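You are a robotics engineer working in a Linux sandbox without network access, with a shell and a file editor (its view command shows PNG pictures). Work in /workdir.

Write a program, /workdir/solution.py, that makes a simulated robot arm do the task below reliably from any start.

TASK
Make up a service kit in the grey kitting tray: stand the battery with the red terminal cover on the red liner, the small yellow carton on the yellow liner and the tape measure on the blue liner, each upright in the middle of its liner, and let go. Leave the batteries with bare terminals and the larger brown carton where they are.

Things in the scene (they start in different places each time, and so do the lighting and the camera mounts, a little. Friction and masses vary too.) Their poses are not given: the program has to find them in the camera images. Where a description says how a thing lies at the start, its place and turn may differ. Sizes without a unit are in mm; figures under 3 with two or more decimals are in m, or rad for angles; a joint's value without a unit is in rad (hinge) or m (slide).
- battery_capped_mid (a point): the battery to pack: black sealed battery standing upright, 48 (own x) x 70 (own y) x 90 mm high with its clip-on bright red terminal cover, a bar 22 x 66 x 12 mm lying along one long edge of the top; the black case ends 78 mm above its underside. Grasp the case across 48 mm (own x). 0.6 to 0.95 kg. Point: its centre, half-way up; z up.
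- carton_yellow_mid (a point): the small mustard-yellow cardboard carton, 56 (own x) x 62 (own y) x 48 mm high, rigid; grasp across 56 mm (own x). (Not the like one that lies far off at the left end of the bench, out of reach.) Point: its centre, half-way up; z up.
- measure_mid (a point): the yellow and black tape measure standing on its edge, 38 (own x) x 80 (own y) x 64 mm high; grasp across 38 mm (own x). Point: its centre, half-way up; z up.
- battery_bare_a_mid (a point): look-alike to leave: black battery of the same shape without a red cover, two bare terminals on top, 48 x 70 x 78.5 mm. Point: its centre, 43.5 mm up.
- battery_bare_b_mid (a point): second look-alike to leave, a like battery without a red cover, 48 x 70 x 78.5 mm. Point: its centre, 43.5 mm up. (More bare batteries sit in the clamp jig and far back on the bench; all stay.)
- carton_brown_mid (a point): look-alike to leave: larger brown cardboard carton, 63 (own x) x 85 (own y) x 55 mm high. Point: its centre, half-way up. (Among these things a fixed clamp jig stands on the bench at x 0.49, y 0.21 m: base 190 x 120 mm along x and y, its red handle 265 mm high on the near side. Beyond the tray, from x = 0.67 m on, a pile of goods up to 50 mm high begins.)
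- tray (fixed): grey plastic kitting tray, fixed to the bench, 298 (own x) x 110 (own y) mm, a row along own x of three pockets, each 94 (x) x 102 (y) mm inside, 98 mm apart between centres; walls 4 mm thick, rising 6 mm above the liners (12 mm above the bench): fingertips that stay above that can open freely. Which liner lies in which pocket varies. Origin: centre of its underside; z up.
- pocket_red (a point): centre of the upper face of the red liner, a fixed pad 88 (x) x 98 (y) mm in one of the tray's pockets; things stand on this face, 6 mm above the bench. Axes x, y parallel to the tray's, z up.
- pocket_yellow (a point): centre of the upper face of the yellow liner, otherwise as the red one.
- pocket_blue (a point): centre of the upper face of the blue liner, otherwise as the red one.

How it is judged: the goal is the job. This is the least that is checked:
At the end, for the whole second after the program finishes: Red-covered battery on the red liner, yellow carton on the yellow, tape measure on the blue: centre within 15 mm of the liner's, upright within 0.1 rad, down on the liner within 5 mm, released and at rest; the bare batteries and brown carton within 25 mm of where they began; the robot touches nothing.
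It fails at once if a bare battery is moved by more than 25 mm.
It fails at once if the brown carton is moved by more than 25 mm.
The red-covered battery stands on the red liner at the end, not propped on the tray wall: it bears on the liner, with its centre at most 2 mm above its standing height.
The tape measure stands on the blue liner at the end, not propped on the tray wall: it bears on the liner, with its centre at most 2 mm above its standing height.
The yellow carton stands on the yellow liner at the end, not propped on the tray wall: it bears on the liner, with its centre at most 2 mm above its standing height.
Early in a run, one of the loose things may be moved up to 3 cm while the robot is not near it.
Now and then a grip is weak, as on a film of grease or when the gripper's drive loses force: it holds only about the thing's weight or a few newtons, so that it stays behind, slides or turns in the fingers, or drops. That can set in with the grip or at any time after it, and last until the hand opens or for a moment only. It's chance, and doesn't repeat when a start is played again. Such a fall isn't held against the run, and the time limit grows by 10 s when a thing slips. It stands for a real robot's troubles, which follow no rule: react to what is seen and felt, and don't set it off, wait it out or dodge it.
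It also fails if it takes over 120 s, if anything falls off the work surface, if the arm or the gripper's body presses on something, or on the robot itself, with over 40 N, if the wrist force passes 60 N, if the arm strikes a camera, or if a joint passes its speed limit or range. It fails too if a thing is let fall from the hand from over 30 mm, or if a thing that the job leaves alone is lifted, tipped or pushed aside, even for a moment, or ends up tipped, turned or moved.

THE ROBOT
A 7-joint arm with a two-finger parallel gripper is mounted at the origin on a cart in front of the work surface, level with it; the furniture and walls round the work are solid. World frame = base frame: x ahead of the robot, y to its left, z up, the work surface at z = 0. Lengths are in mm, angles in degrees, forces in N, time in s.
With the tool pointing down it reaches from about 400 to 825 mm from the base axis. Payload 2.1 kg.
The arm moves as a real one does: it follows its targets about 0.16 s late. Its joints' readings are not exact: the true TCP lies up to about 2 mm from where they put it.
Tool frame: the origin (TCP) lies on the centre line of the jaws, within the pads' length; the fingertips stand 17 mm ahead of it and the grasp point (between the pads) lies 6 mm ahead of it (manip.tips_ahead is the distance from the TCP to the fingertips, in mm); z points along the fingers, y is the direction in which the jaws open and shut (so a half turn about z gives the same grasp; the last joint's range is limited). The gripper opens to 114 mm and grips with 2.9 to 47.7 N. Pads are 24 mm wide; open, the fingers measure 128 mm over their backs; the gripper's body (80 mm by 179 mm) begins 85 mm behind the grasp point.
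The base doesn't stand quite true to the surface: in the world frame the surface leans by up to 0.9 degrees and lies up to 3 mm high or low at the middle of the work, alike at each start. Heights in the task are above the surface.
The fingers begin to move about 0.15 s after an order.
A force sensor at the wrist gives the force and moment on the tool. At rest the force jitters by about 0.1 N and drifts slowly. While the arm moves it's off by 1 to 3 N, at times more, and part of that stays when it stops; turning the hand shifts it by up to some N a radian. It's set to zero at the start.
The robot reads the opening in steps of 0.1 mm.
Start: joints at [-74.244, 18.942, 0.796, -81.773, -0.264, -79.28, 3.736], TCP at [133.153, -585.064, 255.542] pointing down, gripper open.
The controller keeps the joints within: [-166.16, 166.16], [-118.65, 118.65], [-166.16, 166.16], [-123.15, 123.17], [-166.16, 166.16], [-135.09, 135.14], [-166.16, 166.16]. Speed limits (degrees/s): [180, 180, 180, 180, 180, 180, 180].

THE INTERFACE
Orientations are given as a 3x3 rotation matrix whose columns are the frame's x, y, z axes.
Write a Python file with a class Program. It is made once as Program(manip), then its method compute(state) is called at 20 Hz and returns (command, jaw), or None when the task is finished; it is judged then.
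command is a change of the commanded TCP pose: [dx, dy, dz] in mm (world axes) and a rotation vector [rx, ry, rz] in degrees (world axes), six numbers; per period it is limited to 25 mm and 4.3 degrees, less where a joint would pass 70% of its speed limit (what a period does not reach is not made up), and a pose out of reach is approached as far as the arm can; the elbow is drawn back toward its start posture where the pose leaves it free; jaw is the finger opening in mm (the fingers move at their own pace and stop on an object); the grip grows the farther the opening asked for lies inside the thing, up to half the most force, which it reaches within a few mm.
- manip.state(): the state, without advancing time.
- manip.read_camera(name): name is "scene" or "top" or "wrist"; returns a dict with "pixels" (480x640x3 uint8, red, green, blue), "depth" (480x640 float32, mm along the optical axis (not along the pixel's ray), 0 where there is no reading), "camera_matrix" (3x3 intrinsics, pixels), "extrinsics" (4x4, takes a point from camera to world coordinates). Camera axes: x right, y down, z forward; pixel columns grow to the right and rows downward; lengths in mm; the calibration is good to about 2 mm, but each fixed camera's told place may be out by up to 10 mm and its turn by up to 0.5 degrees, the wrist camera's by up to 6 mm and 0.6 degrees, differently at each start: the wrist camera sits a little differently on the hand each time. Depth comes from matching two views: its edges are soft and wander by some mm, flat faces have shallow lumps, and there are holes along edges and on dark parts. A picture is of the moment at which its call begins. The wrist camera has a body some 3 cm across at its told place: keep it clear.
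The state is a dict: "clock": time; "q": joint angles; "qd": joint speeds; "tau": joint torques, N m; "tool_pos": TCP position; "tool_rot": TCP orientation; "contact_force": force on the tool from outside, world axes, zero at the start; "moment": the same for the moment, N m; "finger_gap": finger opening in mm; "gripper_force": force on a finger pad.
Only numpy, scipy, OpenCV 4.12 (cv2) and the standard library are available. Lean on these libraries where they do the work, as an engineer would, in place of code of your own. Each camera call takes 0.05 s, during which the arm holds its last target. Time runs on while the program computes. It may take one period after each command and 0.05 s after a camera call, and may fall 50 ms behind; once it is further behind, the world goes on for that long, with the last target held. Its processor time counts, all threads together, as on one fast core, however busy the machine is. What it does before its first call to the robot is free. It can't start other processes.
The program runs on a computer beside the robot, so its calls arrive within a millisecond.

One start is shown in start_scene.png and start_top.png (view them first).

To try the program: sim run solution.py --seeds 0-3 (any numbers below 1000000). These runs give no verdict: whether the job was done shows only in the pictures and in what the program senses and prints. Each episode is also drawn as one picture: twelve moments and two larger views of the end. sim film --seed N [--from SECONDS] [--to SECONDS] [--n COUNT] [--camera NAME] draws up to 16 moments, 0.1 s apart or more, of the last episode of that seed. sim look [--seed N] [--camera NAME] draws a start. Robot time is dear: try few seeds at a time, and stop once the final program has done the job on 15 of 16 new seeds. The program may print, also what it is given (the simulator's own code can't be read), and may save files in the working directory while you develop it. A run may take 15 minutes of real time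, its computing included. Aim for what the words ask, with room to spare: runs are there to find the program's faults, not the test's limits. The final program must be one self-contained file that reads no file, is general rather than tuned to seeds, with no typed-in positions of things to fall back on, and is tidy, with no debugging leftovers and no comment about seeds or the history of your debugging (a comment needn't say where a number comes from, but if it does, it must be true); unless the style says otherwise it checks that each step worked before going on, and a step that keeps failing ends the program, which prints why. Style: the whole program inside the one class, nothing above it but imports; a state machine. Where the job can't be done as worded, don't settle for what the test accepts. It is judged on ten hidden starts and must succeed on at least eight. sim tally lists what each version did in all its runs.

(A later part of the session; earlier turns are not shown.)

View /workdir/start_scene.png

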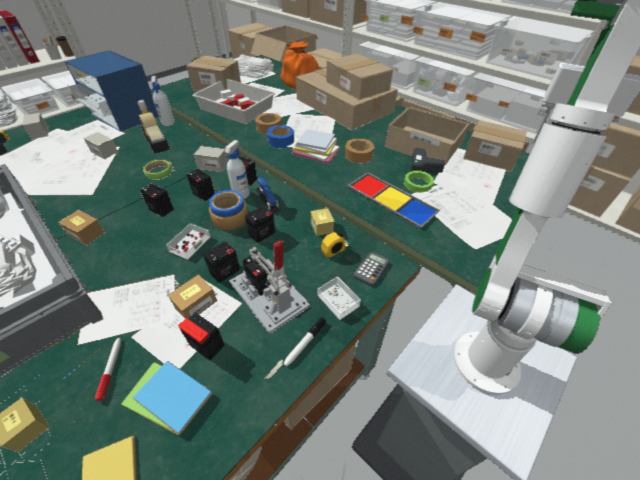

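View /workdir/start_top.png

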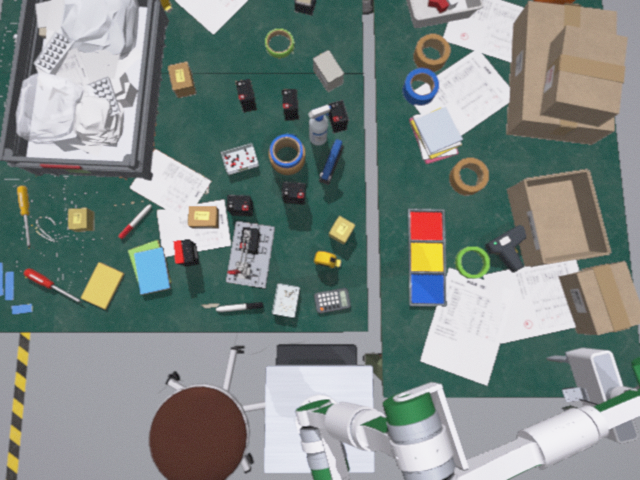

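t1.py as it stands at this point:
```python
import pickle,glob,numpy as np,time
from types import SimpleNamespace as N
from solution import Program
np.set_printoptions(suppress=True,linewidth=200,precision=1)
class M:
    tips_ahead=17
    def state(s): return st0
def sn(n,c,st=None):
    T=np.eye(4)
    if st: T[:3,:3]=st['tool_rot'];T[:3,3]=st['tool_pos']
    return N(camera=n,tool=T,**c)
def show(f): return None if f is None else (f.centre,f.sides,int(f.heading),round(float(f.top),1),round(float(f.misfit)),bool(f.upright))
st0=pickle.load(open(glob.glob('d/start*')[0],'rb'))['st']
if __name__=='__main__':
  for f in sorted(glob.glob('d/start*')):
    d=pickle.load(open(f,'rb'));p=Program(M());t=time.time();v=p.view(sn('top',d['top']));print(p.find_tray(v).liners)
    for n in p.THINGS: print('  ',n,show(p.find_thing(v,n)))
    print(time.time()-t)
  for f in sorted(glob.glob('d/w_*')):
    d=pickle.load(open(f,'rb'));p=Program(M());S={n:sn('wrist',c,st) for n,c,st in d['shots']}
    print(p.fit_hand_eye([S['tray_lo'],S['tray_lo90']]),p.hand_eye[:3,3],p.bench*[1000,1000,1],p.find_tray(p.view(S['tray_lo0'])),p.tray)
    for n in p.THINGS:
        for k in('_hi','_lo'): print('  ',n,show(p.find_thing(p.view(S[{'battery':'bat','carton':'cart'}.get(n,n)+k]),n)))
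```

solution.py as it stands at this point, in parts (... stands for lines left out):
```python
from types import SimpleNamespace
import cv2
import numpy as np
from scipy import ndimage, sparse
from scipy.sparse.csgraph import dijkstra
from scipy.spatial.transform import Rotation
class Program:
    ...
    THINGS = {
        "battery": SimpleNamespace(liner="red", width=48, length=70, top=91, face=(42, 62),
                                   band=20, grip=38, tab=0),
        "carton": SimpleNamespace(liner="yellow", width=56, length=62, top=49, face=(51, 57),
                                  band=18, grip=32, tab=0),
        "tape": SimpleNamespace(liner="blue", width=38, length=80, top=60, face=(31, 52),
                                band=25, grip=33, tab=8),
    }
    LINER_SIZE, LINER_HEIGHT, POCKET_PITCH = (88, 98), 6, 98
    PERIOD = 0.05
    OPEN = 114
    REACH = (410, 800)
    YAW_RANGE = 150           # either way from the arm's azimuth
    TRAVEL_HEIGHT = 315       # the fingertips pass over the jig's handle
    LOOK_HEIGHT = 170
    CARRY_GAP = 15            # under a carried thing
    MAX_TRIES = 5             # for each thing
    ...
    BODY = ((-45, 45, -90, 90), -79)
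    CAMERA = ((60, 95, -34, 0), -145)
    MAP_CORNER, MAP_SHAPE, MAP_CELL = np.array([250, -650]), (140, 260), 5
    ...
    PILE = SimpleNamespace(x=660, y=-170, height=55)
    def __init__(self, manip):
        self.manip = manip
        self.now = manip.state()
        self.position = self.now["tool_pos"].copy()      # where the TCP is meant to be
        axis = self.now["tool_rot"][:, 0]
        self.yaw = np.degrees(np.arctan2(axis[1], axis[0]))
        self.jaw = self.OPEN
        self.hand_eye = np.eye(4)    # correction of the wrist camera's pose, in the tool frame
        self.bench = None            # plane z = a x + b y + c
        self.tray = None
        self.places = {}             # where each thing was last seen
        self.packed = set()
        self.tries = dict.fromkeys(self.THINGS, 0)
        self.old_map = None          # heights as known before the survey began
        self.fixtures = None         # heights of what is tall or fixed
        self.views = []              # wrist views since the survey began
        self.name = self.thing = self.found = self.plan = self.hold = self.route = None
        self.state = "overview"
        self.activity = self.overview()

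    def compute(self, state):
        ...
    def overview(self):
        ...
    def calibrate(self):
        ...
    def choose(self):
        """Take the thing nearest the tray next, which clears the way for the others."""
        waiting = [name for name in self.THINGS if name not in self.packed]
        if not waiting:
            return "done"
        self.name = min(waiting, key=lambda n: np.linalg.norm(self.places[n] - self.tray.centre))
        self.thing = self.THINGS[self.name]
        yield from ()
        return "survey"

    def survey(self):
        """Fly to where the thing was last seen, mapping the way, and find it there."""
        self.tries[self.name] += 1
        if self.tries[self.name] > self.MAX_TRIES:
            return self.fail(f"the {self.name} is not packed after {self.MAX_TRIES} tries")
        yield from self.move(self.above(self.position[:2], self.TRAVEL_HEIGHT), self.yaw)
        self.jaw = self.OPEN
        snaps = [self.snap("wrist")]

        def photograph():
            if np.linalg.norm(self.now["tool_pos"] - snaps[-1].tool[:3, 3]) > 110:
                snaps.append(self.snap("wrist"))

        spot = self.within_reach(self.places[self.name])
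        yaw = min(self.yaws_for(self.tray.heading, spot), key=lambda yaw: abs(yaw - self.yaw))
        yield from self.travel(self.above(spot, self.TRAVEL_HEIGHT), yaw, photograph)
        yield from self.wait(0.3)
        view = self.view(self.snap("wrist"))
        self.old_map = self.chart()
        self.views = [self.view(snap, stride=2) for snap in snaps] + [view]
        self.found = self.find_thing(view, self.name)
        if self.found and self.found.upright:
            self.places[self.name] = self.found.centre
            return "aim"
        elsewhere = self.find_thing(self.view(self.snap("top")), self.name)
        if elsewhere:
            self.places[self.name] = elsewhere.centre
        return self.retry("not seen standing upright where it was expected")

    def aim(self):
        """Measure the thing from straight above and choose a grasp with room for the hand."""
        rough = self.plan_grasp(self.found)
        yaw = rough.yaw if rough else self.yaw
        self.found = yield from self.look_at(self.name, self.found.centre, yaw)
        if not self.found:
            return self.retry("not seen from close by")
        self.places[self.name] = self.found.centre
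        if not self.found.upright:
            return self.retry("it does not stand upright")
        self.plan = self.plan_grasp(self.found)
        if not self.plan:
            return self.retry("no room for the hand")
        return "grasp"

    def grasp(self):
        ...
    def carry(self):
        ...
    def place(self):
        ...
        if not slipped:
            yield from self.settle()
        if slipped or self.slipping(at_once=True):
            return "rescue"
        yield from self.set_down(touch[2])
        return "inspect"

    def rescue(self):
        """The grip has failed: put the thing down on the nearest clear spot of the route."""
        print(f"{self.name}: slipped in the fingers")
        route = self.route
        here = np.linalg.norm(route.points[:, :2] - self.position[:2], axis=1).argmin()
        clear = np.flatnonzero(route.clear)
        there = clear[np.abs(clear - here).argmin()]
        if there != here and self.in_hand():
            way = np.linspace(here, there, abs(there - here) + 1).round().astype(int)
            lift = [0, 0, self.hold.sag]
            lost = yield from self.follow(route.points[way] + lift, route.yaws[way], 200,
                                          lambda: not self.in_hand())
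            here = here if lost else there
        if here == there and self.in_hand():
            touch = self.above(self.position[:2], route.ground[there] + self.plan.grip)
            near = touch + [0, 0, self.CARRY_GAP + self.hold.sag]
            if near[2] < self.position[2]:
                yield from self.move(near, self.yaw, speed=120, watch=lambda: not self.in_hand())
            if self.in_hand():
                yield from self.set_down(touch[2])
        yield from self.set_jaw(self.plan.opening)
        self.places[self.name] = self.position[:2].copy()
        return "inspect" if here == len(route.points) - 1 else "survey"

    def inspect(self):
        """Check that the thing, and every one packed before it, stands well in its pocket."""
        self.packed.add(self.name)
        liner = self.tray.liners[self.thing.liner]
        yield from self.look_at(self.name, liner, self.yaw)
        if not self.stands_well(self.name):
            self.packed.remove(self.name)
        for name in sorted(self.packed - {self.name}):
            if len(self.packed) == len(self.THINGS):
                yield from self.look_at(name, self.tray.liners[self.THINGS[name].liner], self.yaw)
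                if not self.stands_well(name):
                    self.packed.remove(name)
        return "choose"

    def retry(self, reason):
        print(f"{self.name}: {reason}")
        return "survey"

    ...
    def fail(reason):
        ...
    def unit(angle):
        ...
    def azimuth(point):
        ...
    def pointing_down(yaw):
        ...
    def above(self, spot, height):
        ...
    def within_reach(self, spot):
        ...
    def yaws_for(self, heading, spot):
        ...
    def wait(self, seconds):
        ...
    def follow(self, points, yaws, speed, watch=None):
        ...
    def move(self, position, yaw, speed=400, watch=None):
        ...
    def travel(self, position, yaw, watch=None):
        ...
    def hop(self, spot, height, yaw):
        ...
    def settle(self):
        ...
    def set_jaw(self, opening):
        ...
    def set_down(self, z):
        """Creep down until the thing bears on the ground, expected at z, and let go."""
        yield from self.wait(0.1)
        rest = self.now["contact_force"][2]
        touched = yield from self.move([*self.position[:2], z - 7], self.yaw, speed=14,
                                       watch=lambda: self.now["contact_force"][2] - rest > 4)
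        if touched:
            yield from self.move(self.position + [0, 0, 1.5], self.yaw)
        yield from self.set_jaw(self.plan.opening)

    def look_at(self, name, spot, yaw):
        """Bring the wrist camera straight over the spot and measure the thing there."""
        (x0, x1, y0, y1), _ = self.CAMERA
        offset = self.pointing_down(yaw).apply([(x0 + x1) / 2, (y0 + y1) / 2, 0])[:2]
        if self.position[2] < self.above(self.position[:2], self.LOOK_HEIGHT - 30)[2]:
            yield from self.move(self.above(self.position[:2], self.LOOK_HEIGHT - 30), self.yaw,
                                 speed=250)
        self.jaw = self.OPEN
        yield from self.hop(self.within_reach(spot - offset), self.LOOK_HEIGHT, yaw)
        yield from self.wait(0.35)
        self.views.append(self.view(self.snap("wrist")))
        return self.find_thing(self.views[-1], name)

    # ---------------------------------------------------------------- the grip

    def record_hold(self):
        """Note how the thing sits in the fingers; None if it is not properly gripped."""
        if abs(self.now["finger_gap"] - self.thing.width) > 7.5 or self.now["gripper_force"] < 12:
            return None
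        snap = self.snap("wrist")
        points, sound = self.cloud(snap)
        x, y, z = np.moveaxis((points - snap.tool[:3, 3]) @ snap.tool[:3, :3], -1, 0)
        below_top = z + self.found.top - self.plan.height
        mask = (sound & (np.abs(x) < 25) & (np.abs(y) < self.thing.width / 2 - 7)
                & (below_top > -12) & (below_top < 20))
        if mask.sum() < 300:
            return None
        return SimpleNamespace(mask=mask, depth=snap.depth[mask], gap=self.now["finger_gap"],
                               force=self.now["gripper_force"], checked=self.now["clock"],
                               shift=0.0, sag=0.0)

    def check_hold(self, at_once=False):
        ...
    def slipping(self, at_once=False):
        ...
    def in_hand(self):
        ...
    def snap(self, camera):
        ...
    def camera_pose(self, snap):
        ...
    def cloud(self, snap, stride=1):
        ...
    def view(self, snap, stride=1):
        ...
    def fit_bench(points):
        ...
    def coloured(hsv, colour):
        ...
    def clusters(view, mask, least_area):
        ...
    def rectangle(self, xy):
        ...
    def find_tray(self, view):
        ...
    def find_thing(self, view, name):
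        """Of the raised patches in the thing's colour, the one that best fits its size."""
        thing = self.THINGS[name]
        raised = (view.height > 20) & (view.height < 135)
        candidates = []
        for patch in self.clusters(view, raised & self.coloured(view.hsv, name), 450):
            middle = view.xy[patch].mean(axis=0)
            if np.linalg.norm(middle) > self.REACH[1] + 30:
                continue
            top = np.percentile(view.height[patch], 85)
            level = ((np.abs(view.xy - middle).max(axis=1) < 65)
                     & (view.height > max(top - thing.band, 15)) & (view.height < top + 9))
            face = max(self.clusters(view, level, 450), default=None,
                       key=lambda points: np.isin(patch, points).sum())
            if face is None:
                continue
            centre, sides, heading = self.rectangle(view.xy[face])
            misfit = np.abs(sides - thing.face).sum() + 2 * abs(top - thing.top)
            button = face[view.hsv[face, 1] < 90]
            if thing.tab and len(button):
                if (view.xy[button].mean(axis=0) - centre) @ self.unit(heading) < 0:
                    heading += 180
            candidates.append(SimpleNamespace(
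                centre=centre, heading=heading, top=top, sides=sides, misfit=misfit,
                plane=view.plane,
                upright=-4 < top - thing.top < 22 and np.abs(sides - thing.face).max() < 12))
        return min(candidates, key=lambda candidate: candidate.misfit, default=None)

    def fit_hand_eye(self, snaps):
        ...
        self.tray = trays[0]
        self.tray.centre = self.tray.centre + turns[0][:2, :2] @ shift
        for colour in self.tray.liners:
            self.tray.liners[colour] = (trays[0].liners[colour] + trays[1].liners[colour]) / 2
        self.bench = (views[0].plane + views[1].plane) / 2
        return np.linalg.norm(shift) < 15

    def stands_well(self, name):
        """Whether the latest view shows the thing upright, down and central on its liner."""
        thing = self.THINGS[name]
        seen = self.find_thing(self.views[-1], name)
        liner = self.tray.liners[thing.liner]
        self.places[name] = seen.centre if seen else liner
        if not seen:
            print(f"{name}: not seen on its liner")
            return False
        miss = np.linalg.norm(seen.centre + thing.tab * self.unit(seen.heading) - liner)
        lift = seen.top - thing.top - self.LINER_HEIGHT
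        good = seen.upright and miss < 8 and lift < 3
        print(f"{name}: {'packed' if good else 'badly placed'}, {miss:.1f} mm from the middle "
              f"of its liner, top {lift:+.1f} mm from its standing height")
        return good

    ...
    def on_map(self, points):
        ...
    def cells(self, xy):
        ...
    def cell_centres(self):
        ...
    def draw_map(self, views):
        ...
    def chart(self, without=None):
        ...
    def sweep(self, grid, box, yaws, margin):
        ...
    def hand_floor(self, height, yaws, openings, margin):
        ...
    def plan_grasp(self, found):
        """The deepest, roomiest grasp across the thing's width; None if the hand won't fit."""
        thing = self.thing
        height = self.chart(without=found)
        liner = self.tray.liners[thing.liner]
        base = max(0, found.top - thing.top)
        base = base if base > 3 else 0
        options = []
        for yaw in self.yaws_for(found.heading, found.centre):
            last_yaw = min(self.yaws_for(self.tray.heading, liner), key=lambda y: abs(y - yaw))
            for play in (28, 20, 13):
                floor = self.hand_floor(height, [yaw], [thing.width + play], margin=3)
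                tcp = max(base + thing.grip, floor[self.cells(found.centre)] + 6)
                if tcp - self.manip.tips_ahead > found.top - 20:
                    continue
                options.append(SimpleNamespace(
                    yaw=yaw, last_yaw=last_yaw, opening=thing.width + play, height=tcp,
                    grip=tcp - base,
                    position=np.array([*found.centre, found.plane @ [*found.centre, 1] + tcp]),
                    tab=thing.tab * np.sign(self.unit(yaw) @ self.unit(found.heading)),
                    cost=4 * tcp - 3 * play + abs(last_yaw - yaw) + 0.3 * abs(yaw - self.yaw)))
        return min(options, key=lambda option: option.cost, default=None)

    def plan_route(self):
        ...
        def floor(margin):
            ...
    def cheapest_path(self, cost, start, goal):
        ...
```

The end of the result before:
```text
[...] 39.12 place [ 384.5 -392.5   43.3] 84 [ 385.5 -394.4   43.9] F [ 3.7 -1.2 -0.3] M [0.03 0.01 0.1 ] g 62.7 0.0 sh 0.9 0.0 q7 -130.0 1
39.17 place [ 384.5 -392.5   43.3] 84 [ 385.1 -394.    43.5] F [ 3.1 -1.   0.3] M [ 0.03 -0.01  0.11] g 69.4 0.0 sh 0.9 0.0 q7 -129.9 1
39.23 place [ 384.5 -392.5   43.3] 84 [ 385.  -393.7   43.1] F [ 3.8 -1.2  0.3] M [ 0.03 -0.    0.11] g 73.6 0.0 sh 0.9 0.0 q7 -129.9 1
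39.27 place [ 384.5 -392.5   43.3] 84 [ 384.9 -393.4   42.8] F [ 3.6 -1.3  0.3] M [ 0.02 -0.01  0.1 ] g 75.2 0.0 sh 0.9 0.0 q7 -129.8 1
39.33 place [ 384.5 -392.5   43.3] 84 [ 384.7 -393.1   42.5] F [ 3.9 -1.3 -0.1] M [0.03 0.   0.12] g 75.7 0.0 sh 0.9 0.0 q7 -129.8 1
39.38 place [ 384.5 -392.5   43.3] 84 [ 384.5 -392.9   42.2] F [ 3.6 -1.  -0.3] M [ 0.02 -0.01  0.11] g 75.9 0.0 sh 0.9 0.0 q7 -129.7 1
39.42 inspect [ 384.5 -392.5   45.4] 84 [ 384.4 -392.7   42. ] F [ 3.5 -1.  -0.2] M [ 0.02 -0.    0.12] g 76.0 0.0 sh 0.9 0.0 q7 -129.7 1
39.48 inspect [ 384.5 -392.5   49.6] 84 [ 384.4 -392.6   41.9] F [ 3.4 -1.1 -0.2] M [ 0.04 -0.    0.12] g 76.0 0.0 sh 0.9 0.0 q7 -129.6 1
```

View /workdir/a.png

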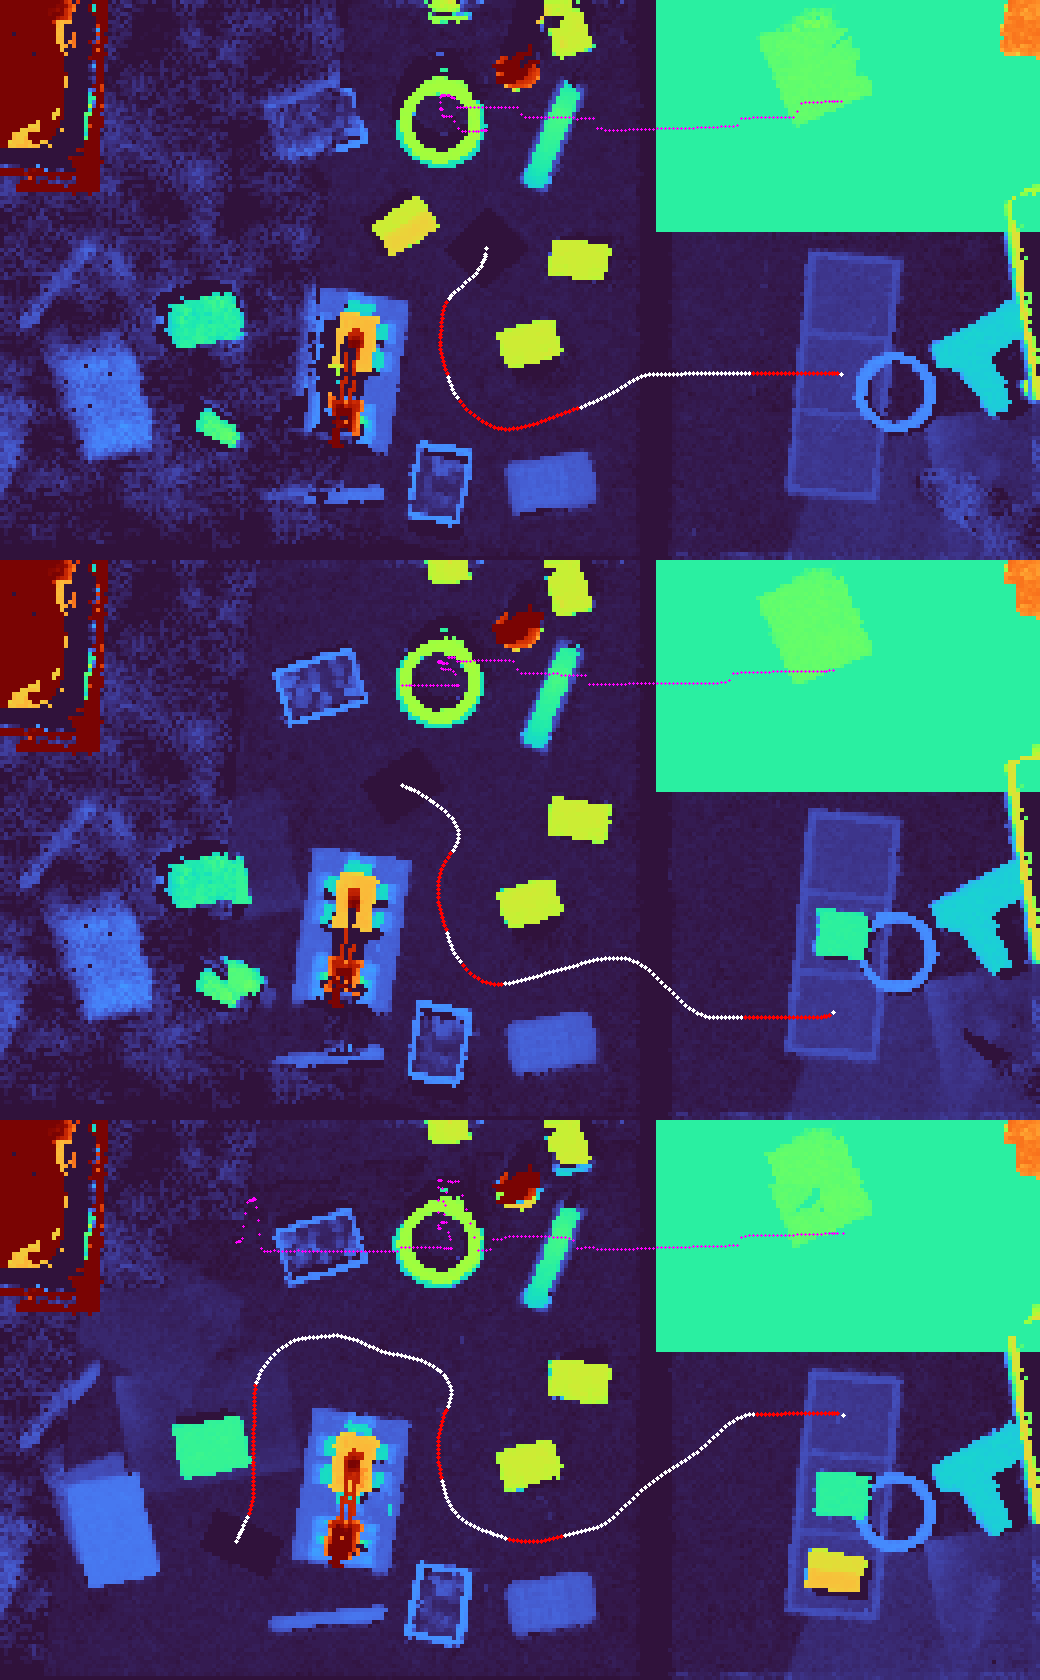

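```bash
cd /workdir; python3 - <<'E'
s=open('solution.py').read()
def rep(a,b):
    global s
    assert s.count(a)==1,(s.count(a),a)
    s=s.replace(a,b)
rep('''        yield from self.move(self.above(self.position[:2], self.TRAVEL_HEIGHT), self.yaw)
        self.jaw = self.OPEN
''','''        yield from self.withdraw()
        yield from self.move(self.above(self.position[:2], self.TRAVEL_HEIGHT), self.yaw)
''')
rep('''        if self.position[2] < self.above(self.position[:2], self.LOOK_HEIGHT - 30)[2]:
            yield from self.move(self.above(self.position[:2], self.LOOK_HEIGHT - 30), self.yaw,
                                 speed=250)
        self.jaw = self.OPEN
''','''        yield from self.withdraw()
''')
rep('''            yield from self.move(self.position + [0, 0, 1.5], self.yaw)
        yield from self.set_jaw(self.plan.opening)
''','''            yield from self.move([*self.position[:2], self.now["tool_pos"][2]], self.yaw)
        yield from self.let_go()

    def let_go(self):
        yield from self.set_jaw(min(self.plan.opening, self.thing.width + 22))

    def withdraw(self):
        """Rise gently until the fingers are clear of the things, then open them wide."""
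        clear = self.above(self.position[:2], 130)
        if self.position[2] < clear[2]:
            yield from self.move(clear, self.yaw, speed=150)
        self.jaw = self.OPEN
''')
rep('''        yield from self.set_jaw(self.plan.opening)
        self.places''','''        yield from self.let_go()
        self.places''')
rep('z - 7], self.yaw','z - 8], self.yaw')
open('solution.py','w').write(s)
E
cat > inj.txt <<'E'

_Q=Program
class Program(_Q):
    inj=None; did=()
    def compute(s,st):
        r=_Q.compute(s,st)
        if r is None: return r
        rng=np.random.default_rng()
        if s.state=='carry' and s.name not in s.did:
            if s.inj is None or s.inj[0]!=s.name: s.inj=[s.name,rng.integers(5,len(s.route.points)-1),None,rng.choice([.15,.6,.6])]
            if np.linalg.norm(s.route.points[:,:2]-s.position[:2],axis=1).argmin()>=s.inj[1]:
                s.did+=(s.name,);s.inj[2]=st['clock'];print('   INJECT',s.name,round(st['clock'],1),s.position.round(),s.inj[3])
        if s.inj and s.inj[2] and st['clock']<s.inj[2]+s.inj[3]: return r[0],max(r[1],s.hold.gap+.6)
        return r
E
rm -r d/r1*; cat solution.py wrap.txt inj.txt > dev2.py; sim run dev2.py --seeds 20-23 | cut -c1-700
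```

```text
seed 20: ran (90.67 s, 1.57 s of it while the program computed)
  peaks (forces smoothed over 0.04 s; joint_speed as a share of its limit): {'wrist_N': 9.23, 'joint_speed': 0.45}
  printed:
    d/r145028354
       plan yaw 117->90 open 66 h 33 [607. -41.] [29.8 52.7] top 60.5 maxz 64
       INJECT tape 13.1 [ 525. -135.   53.] 0.6
       SLIP t=13.4 [ 500. -160.   54.] shift 1.0 sag 0.0 gap 39.1/38.5 force 0.1/23.7
    tape: slipped in the fingers
       down dz 14.4 peak 6.8 gap 38.5 shift 23.3
       plan yaw 103->90 open 66 h 33 [ 498. -163.] [29.6 52.5] top 60.4 maxz 64
       down dz -1.4 peak 10.2 gap 38.9 shift 1.0
    tape: packed, 0.1 mm from the middle of its liner, top +0.1 mm from its standing height
       plan yaw 85->90 open 76 h 38 [625. 110.] [41.1 62. ] top 91.7 maxz 70
       INJECT battery 37.7 [582. -28.  57.] 0.6
       SLIP t=38.0 [579. -63.  57.] shift 1.0 sag 0.0 gap 48.5/47.9 force 0.0/23.8
    battery: slipped in the fingers
       down dz 17.8 peak 7.8 gap 47.9 shift 119.4
       plan yaw 86->90 open 76 h 38 [584. -38.] [41.  61.7] top 91.8 maxz 70
       down dz -1.0 peak 9.0 gap 47.9 shift 0.9
    battery: packed, 0.6 mm from the middle of its liner, top +0.4 mm from its standing height
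       plan yaw 65->90 open 84 h 32 [361. 360.] [49.5 53.5] top 49.3 maxz 123
       INJECT carton 71.6 [ 583. -204.   56.] 0.15
       SLIP t=71.8 [ 578. -223.   64.] shift 1.0 sag 0.0 gap 56.1/55.7 force 2.2/23.7
    carton: slipped in the fingers
       down dz 23.1 peak 8.1 gap 55.7 shift 28.0
       plan yaw 90->90 open 84 h 32 [ 583. -220.] [50.  55.5] top 49.0 maxz 65
       down dz -2.5 peak 6.4 gap 55.6 shift 1.0
    carton: packed, 0.1 mm from the middle of its liner, top -0.2 mm from its standing height
    battery: packed, 0.8 mm from the middle of its liner, top +0.4 mm from its standing height
    tape: packed, 0.2 mm from the middle of its liner, top +0.1 mm from its standing height
    calibrate@0.0 survey@4.8 aim@6.8 grasp@8.0 carry@11.9 rescue@13.4 survey@15.2 aim@17.4 grasp@18.6 carry@21.6 place@23.5 inspect@26.1 survey@28.2 aim@30.9 grasp@32.2 carry@36.3 rescue@38.0 survey@39.6 aim@41.6 grasp@42.8 carry@47.0 place@49.6 inspect@52.3 survey@54.3 aim@57.7 grasp@58.8 carry@65.7 rescue@71.8 survey@73.6 aim@75.6 grasp@76.9 carry@81.0 place@82.5 inspect@85.2 done@89.3
    [ 0.2 -1.2  0. ] [  9.8 -13.8  -5. ]
seed 21: ran (93.87 s, 1.88 s of it while the program computed)
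  peaks (forces smoothed over 0.04 s; joint_speed as a share of its limit): {'wrist_N': 9.89, 'joint_speed': 0.44}
  printed:
    d/r145027849
       plan yaw 53->81 open 76 h 38 [633. -95.] [41.6 61. ] top 91.8 maxz 71
       INJECT battery 13.9 [ 573. -297.   69.] 0.6
       SLIP t=14.1 [ 572. -321.   70.] shift 1.0 sag 0.0 gap 48.4/48.1 force 0.0/23.7
    battery: slipped in the fingers
       down dz 23.2 peak 7.7 gap 48.1 shift 114.3
    battery: badly placed, 12.5 mm from the middle of its liner, top +0.5 mm from its standing height
       plan yaw 83->81 open 76 h 45 [ 574. -359.] [41.4 61.5] top 97.5 maxz 71
       down dz 0.4 peak 8.1 gap 48.2 shift 1.0
    battery: packed, 1.1 mm from the middle of its liner, top +0.4 mm from its standing height
       plan yaw 106->81 open 84 h 32 [592. 328.] [50.3 56.9] top 49.3 maxz 127
       INJECT carton 42.1 [582.  62.  49.] 0.15
       SLIP t=42.4 [591.  28.  49.] shift 1.0 sag 0.0 gap 56.1/55.6 force 0.0/23.8
    carton: slipped in the fingers
       down dz 15.6 peak 6.3 gap 55.6 shift 19.5
       plan yaw 94->81 open 84 h 32 [591.  30.] [49.8 56.8] top 49.3 maxz 63
       down dz -2.0 peak 10.8 gap 55.4 shift 1.0
    carton: packed, 0.4 mm from the middle of its liner, top -0.1 mm from its standing height
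       plan yaw 84->81 open 66 h 33 [432. 363.] [31.2 51.7] top 60.6 maxz 85
       INJECT tape 70.8 [613. 329.  48.] 0.6
       SLIP t=71.0 [635. 321.  48.] shift 1.0 sag 0.0 gap 38.8/38.4 force 2.1/23.7
    tape: slipped in the fingers
       down dz 13.8 peak 6.5 gap 38.4 shift 11.4
       plan yaw 82->81 open 66 h 33 [637. 320.] [31.1 52. ] top 60.5 maxz 84
       down dz -2.1 peak 9.1 gap 38.5 shift 1.0
    tape: packed, 0.7 mm from the middle of its liner, top +0.3 mm from its standing height
    battery: packed, 1.0 mm from the middle of its liner, top +0.5 mm from its standing height
    carton: packed, 0.4 mm from the middle of its liner, top -0.1 mm from its standing height
    calibrate@0.0 survey@4.8 aim@6.7 grasp@8.0 carry@12.1 rescue@14.1 inspect@16.3 survey@18.1 aim@19.6 grasp@20.8 carry@24.0 place@24.7 inspect@27.6 survey@29.6 aim@33.0 grasp@34.4 carry@39.1 rescue@42.4 survey@44.0 aim@46.2 grasp@47.5 carry@50.8 place@53.9 inspect@56.7 survey@58.7 aim@62.3 grasp@63.6 carry@69.2 rescue@71.0 survey@72.8 aim@74.8 grasp@76.0 carry@80.2 place@85.4 inspect@88.0 done@92.5
    [-1.7 -1.3  0. ] [  9.7 -13.7  -6.4]
seed 22: ran (104.01 s, 1.71 s of it while the program computed)
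  peaks (forces smoothed over 0.04 s; joint_speed as a share of its limit): {'wrist_N': 9.36, 'joint_speed': 0.45}
  printed:
    d/r145028693
       plan yaw 16->94 open 76 h 38 [560.  -4.] [41. 61.] top 91.2 maxz 68
       INJECT battery 13.9 [ 423. -196.   66.] 0.6
       SLIP t=14.1 [ 423. -220.   66.] shift 1.0 sag 0.0 gap 48.4/47.9 force 0.7/23.7
    battery: slipped in the fingers
       down dz 30.8 peak 6.8 gap 47.9 shift 127.2
       plan yaw 67->94 open 76 h 38 [ 423. -203.] [41.3 60.8] top 91.1 maxz 67
       down dz -0.7 peak 9.0 gap 48.1 shift 1.0
    battery: packed, 1.1 mm from the middle of its liner, top -0.2 mm from its standing height
       plan yaw 38->94 open 84 h 34 [566. 338.] [50.6 55.6] top 49.0 maxz 99
       INJECT carton 40.3 [673. 240.  49.] 0.15
       SLIP t=40.5 [678. 216.  49.] shift 1.0 sag 0.0 gap 56.0/55.6 force 2.8/23.7
    carton: slipped in the fingers
       down dz -1.8 peak 7.4 gap 55.6 shift 1.0
       plan yaw 47->94 open 84 h 32 [678. 217.] [50.7 56.2] top 48.9 maxz 82
       SLIP t=50.7 [678. 217.  29.] shift 0.0 sag 0.0 gap 55.6/55.6 force 2.7/13.4
    carton: slipped in the fingers
       down dz -8.7 peak 0.5 gap 55.6 shift 0.0
       plan yaw 48->94 open 84 h 32 [677. 217.] [50.9 56.1] top 49.0 maxz 82
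       down dz -1.9 peak 8.3 gap 55.6 shift 1.0
    carton: packed, 0.9 mm from the middle of its liner, top -0.5 mm from its standing height
       plan yaw 93->94 open 66 h 33 [409. 361.] [29.3 51.5] top 60.3 maxz 83
       INJECT tape 83.4 [652. 287.  48.] 0.6
       SLIP t=83.6 [657. 264.  48.] shift 1.0 sag 0.0 gap 38.8/38.4 force 2.8/23.7
    tape: slipped in the fingers
       down dz 13.9 peak 7.8 gap 38.4 shift 28.0
       plan yaw 93->94 open 66 h 33 [658. 269.] [30.  51.7] top 60.2 maxz 82
       down dz -2.6 peak 6.5 gap 38.2 shift 1.0
    tape: packed, 0.6 mm from the middle of its liner, top -0.2 mm from its standing height
    battery: packed, 1.1 mm from the middle of its liner, top -0.2 mm from its standing height
    carton: packed, 1.4 mm from the middle of its liner, top -0.5 mm from its standing height
    calibrate@0.0 survey@4.7 aim@6.7 grasp@8.4 carry@11.9 rescue@14.1 survey@15.8 aim@18.1 grasp@19.4 carry@22.6 place@24.1 inspect@27.1 survey@29.1 aim@32.3 grasp@33.8 carry@38.2 rescue@40.5 survey@43.3 aim@46.0 grasp@47.3 carry@50.6 rescue@50.7 survey@52.6 aim@55.5 grasp@56.8 carry@60.1 place@66.3 inspect@69.0 survey@71.1 aim@74.5 grasp@75.7 carry@81.3 rescue@83.6 survey@85.4 aim@87.3 grasp@88.5 carry@91.5 place@95.8 inspect@98.5 done@102.7
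    [ 1.8 -1.7  0. ] [  9.8 -14.1  -7.3]
seed 23: ran (107.23 s, 2.23 s of it while the program computed)
  peaks (forces smoothed over 0.04 s; joint_speed as a share of its limit): {'wrist_N': 10.24, 'joint_speed': 0.45}
  printed:
    d/r145028307
       plan yaw 112->81 open 84 h 32 [523.   5.] [49.4 57.2] top 49.2 maxz 65
       SLIP t=12.7 [523.   5.  35.] shift 0.0 sag 0.0 gap 55.6/55.6 force 3.9/17.8
    carton: slipped in the fingers
       down dz -8.1 peak 1.2 gap 55.6 shift 0.0
       plan yaw 112->81 open 84 h 32 [526.   5.] [49.7 57.9] top 49.2 maxz 65
       SLIP t=22.2 [526.   5.  50.] shift 1.0 sag 0.0 gap 55.6/55.4 force 7.3/23.8
    carton: slipped in the fingers
       down dz 5.2 peak 8.5 gap 55.4 shift 7.2
       plan yaw 112->81 open 84 h 32 [528.   6.] [49.7 57.5] top 49.2 maxz 65
       INJECT carton 33.9 [ 412. -223.   65.] 0.6
       SLIP t=34.1 [ 395. -240.   65.] shift 1.0 sag 0.0 gap 55.8/55.4 force 0.0/23.8
    carton: slipped in the fingers
       down dz 21.3 peak 9.0 gap 55.4 shift 25.3
       plan yaw 89->81 open 84 h 32 [ 444. -202.] [50.4 55.9] top 49.1 maxz 65
       down dz -0.5 peak 9.6 gap 55.4 shift 1.0
    carton: packed, 0.7 mm from the middle of its liner, top -0.2 mm from its standing height
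       plan yaw 98->81 open 66 h 35 [636. 237.] [29.9 51.7] top 60.6 maxz 99
       INJECT tape 60.8 [ 524. -228.   70.] 0.6
       SLIP t=61.0 [ 511. -248.   70.] shift 1.0 sag 0.0 gap 38.8/38.4 force 0.1/23.8
    tape: slipped in the fingers
       down dz 26.4 peak 3.1 gap 38.4 shift 28.8
       plan yaw 79->81 open 66 h 33 [ 532. -208.] [31.  51.1] top 60.3 maxz 67
       down dz -0.9 peak 8.9 gap 38.4 shift 1.0
    tape: packed, 1.6 mm from the middle of its liner, top +0.2 mm from its standing height
       plan yaw 59->81 open 76 h 38 [526. 379.] [41.9 62. ] top 91.7 maxz 101
       INJECT battery 86.9 [582. 105.  88.] 0.6
       SLIP t=87.1 [571.  86.  85.] shift 0.9 sag 0.0 gap 48.4/47.9 force 0.1/23.7
    battery: slipped in the fingers
       down dz 39.5 peak 6.8 gap 47.9 shift 157.9
       plan yaw 69->81 open 76 h 38 [576.  91.] [42.4 61.2] top 91.8 maxz 74
       down dz -0.6 peak 9.2 gap 47.9 shift 1.0
    battery: packed, 0.3 mm from the middle of its liner, top +0.5 mm from its standing height
    carton: packed, 0.7 mm from the middle of its liner, top -0.2 mm from its standing height
    tape: packed, 2.1 mm from the middle of its liner, top +0.2 mm from its standing height
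    calibrate@0.0 survey@4.8 aim@6.8 grasp@8.0 carry@12.6 rescue@12.7 survey@14.7 aim@17.3 grasp@18.5 carry@21.9 rescue@22.2 survey@24.5 aim@27.0 grasp@28.2 carry@31.6 rescue@34.1 survey@36.8 aim@38.9 grasp@40.2 carry@43.1 place@44.7 inspect@47.3 survey@49.4 aim@52.5 grasp@53.8 carry@57.1 rescue@61.0 survey@63.4 aim@65.3 grasp@66.7 carry@69.7 place@71.3 inspect@73.9 survey@76.0 aim@79.4 grasp@80.7 carry@84.0 rescue@87.1 survey@88.8 aim@90.8 grasp@92.0 carry@95.2 place@98.7 inspect@101.4 done@105.8
    [ 1.9 -1.9  0. ] [  9.9 -13.9  -2.8]
seed 20 drawn, picture: /workdir/pics/film_23_20.png
seed 21 drawn, picture: /workdir/pics/film_23_21.png
seed 22 drawn, picture: /workdir/pics/film_23_22.png
seed 23 drawn, picture: /workdir/pics/film_23_23.png
4 run
```

```bash
cd /workdir; python3 - <<'E'
s=open('solution.py').read()
def rep(a,b):
    global s
    assert s.count(a)==1,(s.count(a),a)
    s=s.replace(a,b)
a=s.index('    def rescue');b=s.index('    def inspect')
s=s[:a]+'''    def rescue(self):
        """The grip is failing: put the thing down, on a clear spot if it gets that far."""
        print(f"{self.name}: the grip is failing, putting it down")
        route, hold = self.route, self.hold
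        here = self.route_index()
        clear = np.flatnonzero(route.clear)
        there = clear[np.abs(clear - here).argmin()]
        if there != here and self.in_hand():
            way = np.linspace(here, there, abs(there - here) + 1).round().astype(int)
            lift = hold.sag
            yield from self.follow(route.points[way] + [0, 0, lift], route.yaws[way], 200,
                                   lambda: not self.in_hand() or hold.sag > lift + self.CARRY_GAP)
        yield from self.wait(0.2)
        self.check_hold(at_once=True)
        here = self.route_index()
        touch = self.above(self.position[:2], route.ground[here] + self.plan.grip)
        near = touch + [0, 0, self.CARRY_GAP + hold.sag]
        if route.clear[here] and near[2] < self.position[2] and hold.sag < self.CARRY_GAP:
            yield from self.move(near, self.yaw, speed=80, watch=lambda: not self.in_hand())
        if self.in_hand():
            yield from self.set_down(touch[2] + 4)
        else:
            yield from self.let_go()
        self.places[self.name] = self.position[:2].copy()
        return "inspect" if here >= len(route.points) - 3 else "survey"

'''+s[b:]
a=s.index('    def inspect');b=s.index('    def retry')
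s=s[:a]+'''    def inspect(self):
        """Check that the thing stands well in its pocket; after the last one, check them all."""
        self.packed.add(self.name)
        others = self.packed - {self.name} if len(self.packed) == len(self.THINGS) else ()
        for name in (self.name, *sorted(others)):
            liner = self.tray.liners[self.THINGS[name].liner]
            seen = yield from self.look_at(name, liner, self.yaw)
            self.places[name] = seen.centre if seen else liner
            if not self.stands_well(name, seen):
                self.packed.remove(name)
        return "choose"

'''+s[b:]
rep('''    def stands_well(self, name):
        """Whether the latest view shows the thing upright, down and central on its liner."""
        thing = self.THINGS[name]
        seen = self.find_thing(self.views[-1], name)
        liner = self.tray.liners[thing.liner]
        self.places[name] = seen.centre if seen else liner
''','''    def stands_well(self, name, seen):
        """Whether the thing is upright, down on its liner and in the middle of it."""
        thing = self.THINGS[name]
        liner = self.tray.liners[thing.liner]
''')
rep('lift < 3','lift < 2')
rep('''    def record_hold(self):''','''    def route_index(self):
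        return np.linalg.norm(self.route.points[:, :2] - self.position[:2], axis=1).argmin()

    def record_hold(self):''')
rep('''        """Take the thing nearest the tray next, which clears the way for the others."""
''','''        """Take the thing nearest the tray next, which clears the way for the others."""
        yield from self.wait(self.PERIOD)
''')
rep('''        self.name = min(waiting, key=lambda n: np.linalg.norm(self.places[n] - self.tray.centre))
''','''        self.name = min(waiting, key=lambda name: (
            name in self.crowded, np.linalg.norm(self.places[name] - self.tray.centre)))
''')
rep('''        yield from ()
''','')
rep('''        self.packed = set()
''','''        self.packed = set()
        self.crowded = set()         # things left for later, for want of room to grasp them
''')
rep('''            return self.retry("no room for the hand")
''','''            print(f"{self.name}: no room for the hand")
            self.crowded.add(self.name)
            return "choose"
''')
rep('''        if elsewhere:
            self.places[self.name] = elsewhere.centre
''','''        best = min(filter(None, (self.found, elsewhere)), key=lambda seen: seen.misfit, default=None)
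        if best:
            self.places[self.name] = best.centre
''')
rep('''            for play in (28, 20, 13):
                floor = self.hand_floor(height, [yaw], [thing.width + play], margin=3)
''','''            for play, margin in ((28, 4), (20, 4), (14, 3), (10, 1)):
                floor = self.hand_floor(height, [yaw], [thing.width + play], margin)
''')
rep('''            button = face[view.hsv[face, 1] < 90]
            if thing.tab and len(button):
''','''            _, saturation, value = view.hsv[face].T
            button = face[(saturation < 120) & (value < 0.75 * np.median(value))]
            if thing.tab and len(button):      # the tape's black button is at the blade's end
''')
open('solution.py','w').write(s)
E
cat > t3.py <<'E'
from t1 import *
for f in sorted(glob.glob('d/r1*/s*wrist*_tape.pkl')):
    t,state,name,snap,he=pickle.load(open(f,'rb'))
    if state not in('aim','inspect'): continue
    p=Program(M());p.hand_eye=he;v=p.view(snap);o=p.find_thing(v,'tape')
    m=(np.linalg.norm(v.xy-o.centre,axis=1)<40)&(v.height>o.top-25);H=v.hsv[m];b=(H[:,1]<120)&(H[:,2]<.75*np.median(H[:,2]))
    low=(v.height>3)&(v.height<20)&(np.linalg.norm(v.xy-o.centre,axis=1)<58)&p.coloured(v.hsv,'carton')
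    u=(v.xy[low]-o.centre)@p.unit(o.heading)
    print(f[2:],b.sum(),'button at',((v.xy[m][b].mean(0)-o.centre)@p.unit(o.heading)).round(1),'HSV',np.median(H,0),np.median(H[b],0),'tab',np.percentile(u,[50,98]) if len(u)>10 and state=='aim' else '')
for f in sorted(glob.glob('d/r1*/s*wrist*aim_carton.pkl')):
    t,state,name,snap,he=pickle.load(open(f,'rb'));p=Program(M());v=p.view(snap);o=p.find_thing(v,'carton')
    m=(np.linalg.norm(v.xy-o.centre,axis=1)<25)&(v.height>35);print(np.percentile(v.hsv[m],[10,50,90],axis=0).T.tolist())
E
python3 t3.py
```

```text
r145027849/s063.6_wrist_aim_tape.pkl 255 button at 21.3 HSV [ 23. 237. 144.] [72. 33. 34.] tab [43.4 47.3]
r145027849/s076.0_wrist_aim_tape.pkl 350 button at 21.0 HSV [ 23. 237. 144.] [71. 30. 34.] tab [43.6 47.3]
r145027849/s090.1_wrist_inspect_tape.pkl 277 button at 20.4 HSV [ 23. 230. 104.] [75. 53. 25.] tab 
r145027849/s091.5_wrist_inspect_tape.pkl 1088 button at 8.4 HSV [ 24. 242. 201.] [68. 29. 37.] tab 
r145027849/s092.5_wrist_inspect_tape.pkl 531 button at 15.1 HSV [ 23. 236. 138.] [75. 38. 31.] tab 
r145028307/s053.8_wrist_aim_tape.pkl 304 button at 20.1 HSV [ 27. 245. 245.] [25. 25. 41.] tab [43.5 47.8]
r145028307/s066.7_wrist_aim_tape.pkl 364 button at 21.4 HSV [ 26. 244. 243.] [21. 26. 44.] tab [46.1 48.3]
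r145028307/s076.0_wrist_inspect_tape.pkl 408 button at 20.6 HSV [ 23. 243. 215.] [31.5 32.  35. ] tab 
r145028354/s008.0_wrist_aim_tape.pkl 368 button at 20.6 HSV [ 25. 244. 238.] [18.  54.5 74. ] tab [42.8 47.5]
r145028354/s018.6_wrist_aim_tape.pkl 384 button at 20.7 HSV [ 24. 243. 221.] [21. 46. 65.] tab [42.8 47.3]
r145028354/s028.2_wrist_inspect_tape.pkl 414 button at 20.4 HSV [ 23. 216. 103.] [30. 19. 48.] tab 
r145028693/s075.7_wrist_aim_tape.pkl 276 button at 21.4 HSV [ 23. 243. 216.] [34.5 22.  46. ] tab [43.5 47.9]
r145028693/s088.5_wrist_aim_tape.pkl 326 button at 20.3 HSV [ 25. 244. 233.] [30. 17. 48.] tab [43.3 46.9]
r145028693/s100.6_wrist_inspect_tape.pkl 418 button at 20.7 HSV [ 24. 244. 230.] [35.5 19.  46. ] tab 
r145028693/s101.6_wrist_inspect_tape.pkl 481 button at 15.4 HSV [ 23. 241. 185.] [45. 31. 36.] tab 
r145028693/s102.7_wrist_inspect_tape.pkl 971 button at 7.6 HSV [ 23. 235. 130.] [60. 51. 24.] tab 
[[23.0, 24.0, 26.0], [123.0, 129.0, 135.0], [126.0, 130.0, 165.0]]
[[23.0, 24.0, 26.0], [123.0, 128.0, 133.0], [155.0, 159.0, 201.0]]
[[26.0, 27.0, 30.0], [99.0, 132.0, 136.0], [241.0, 242.0, 247.0]]
[[27.0, 27.0, 30.0], [93.0, 129.0, 133.0], [243.0, 244.0, 247.0]]
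[[27.0, 27.0, 30.0], [93.0, 129.0, 133.0], [243.0, 244.0, 247.0]]
[[23.0, 23.0, 27.0], [132.0, 146.0, 151.0], [204.0, 207.0, 240.0]]
[[24.0, 25.0, 28.0], [121.0, 131.0, 135.0], [192.0, 196.0, 232.0]]
[[24.0, 25.0, 28.0], [114.0, 130.0, 134.0], [193.8, 214.0, 242.0]]
[[23.0, 24.0, 31.0], [115.0, 138.0, 143.0], [200.0, 204.0, 225.0]]
[[25.0, 25.0, 31.0], [106.0, 135.0, 139.0], [222.0, 225.0, 239.0]]
[[25.0, 25.0, 31.0], [106.0, 135.0, 139.0], [222.0, 225.0, 239.0]]
```

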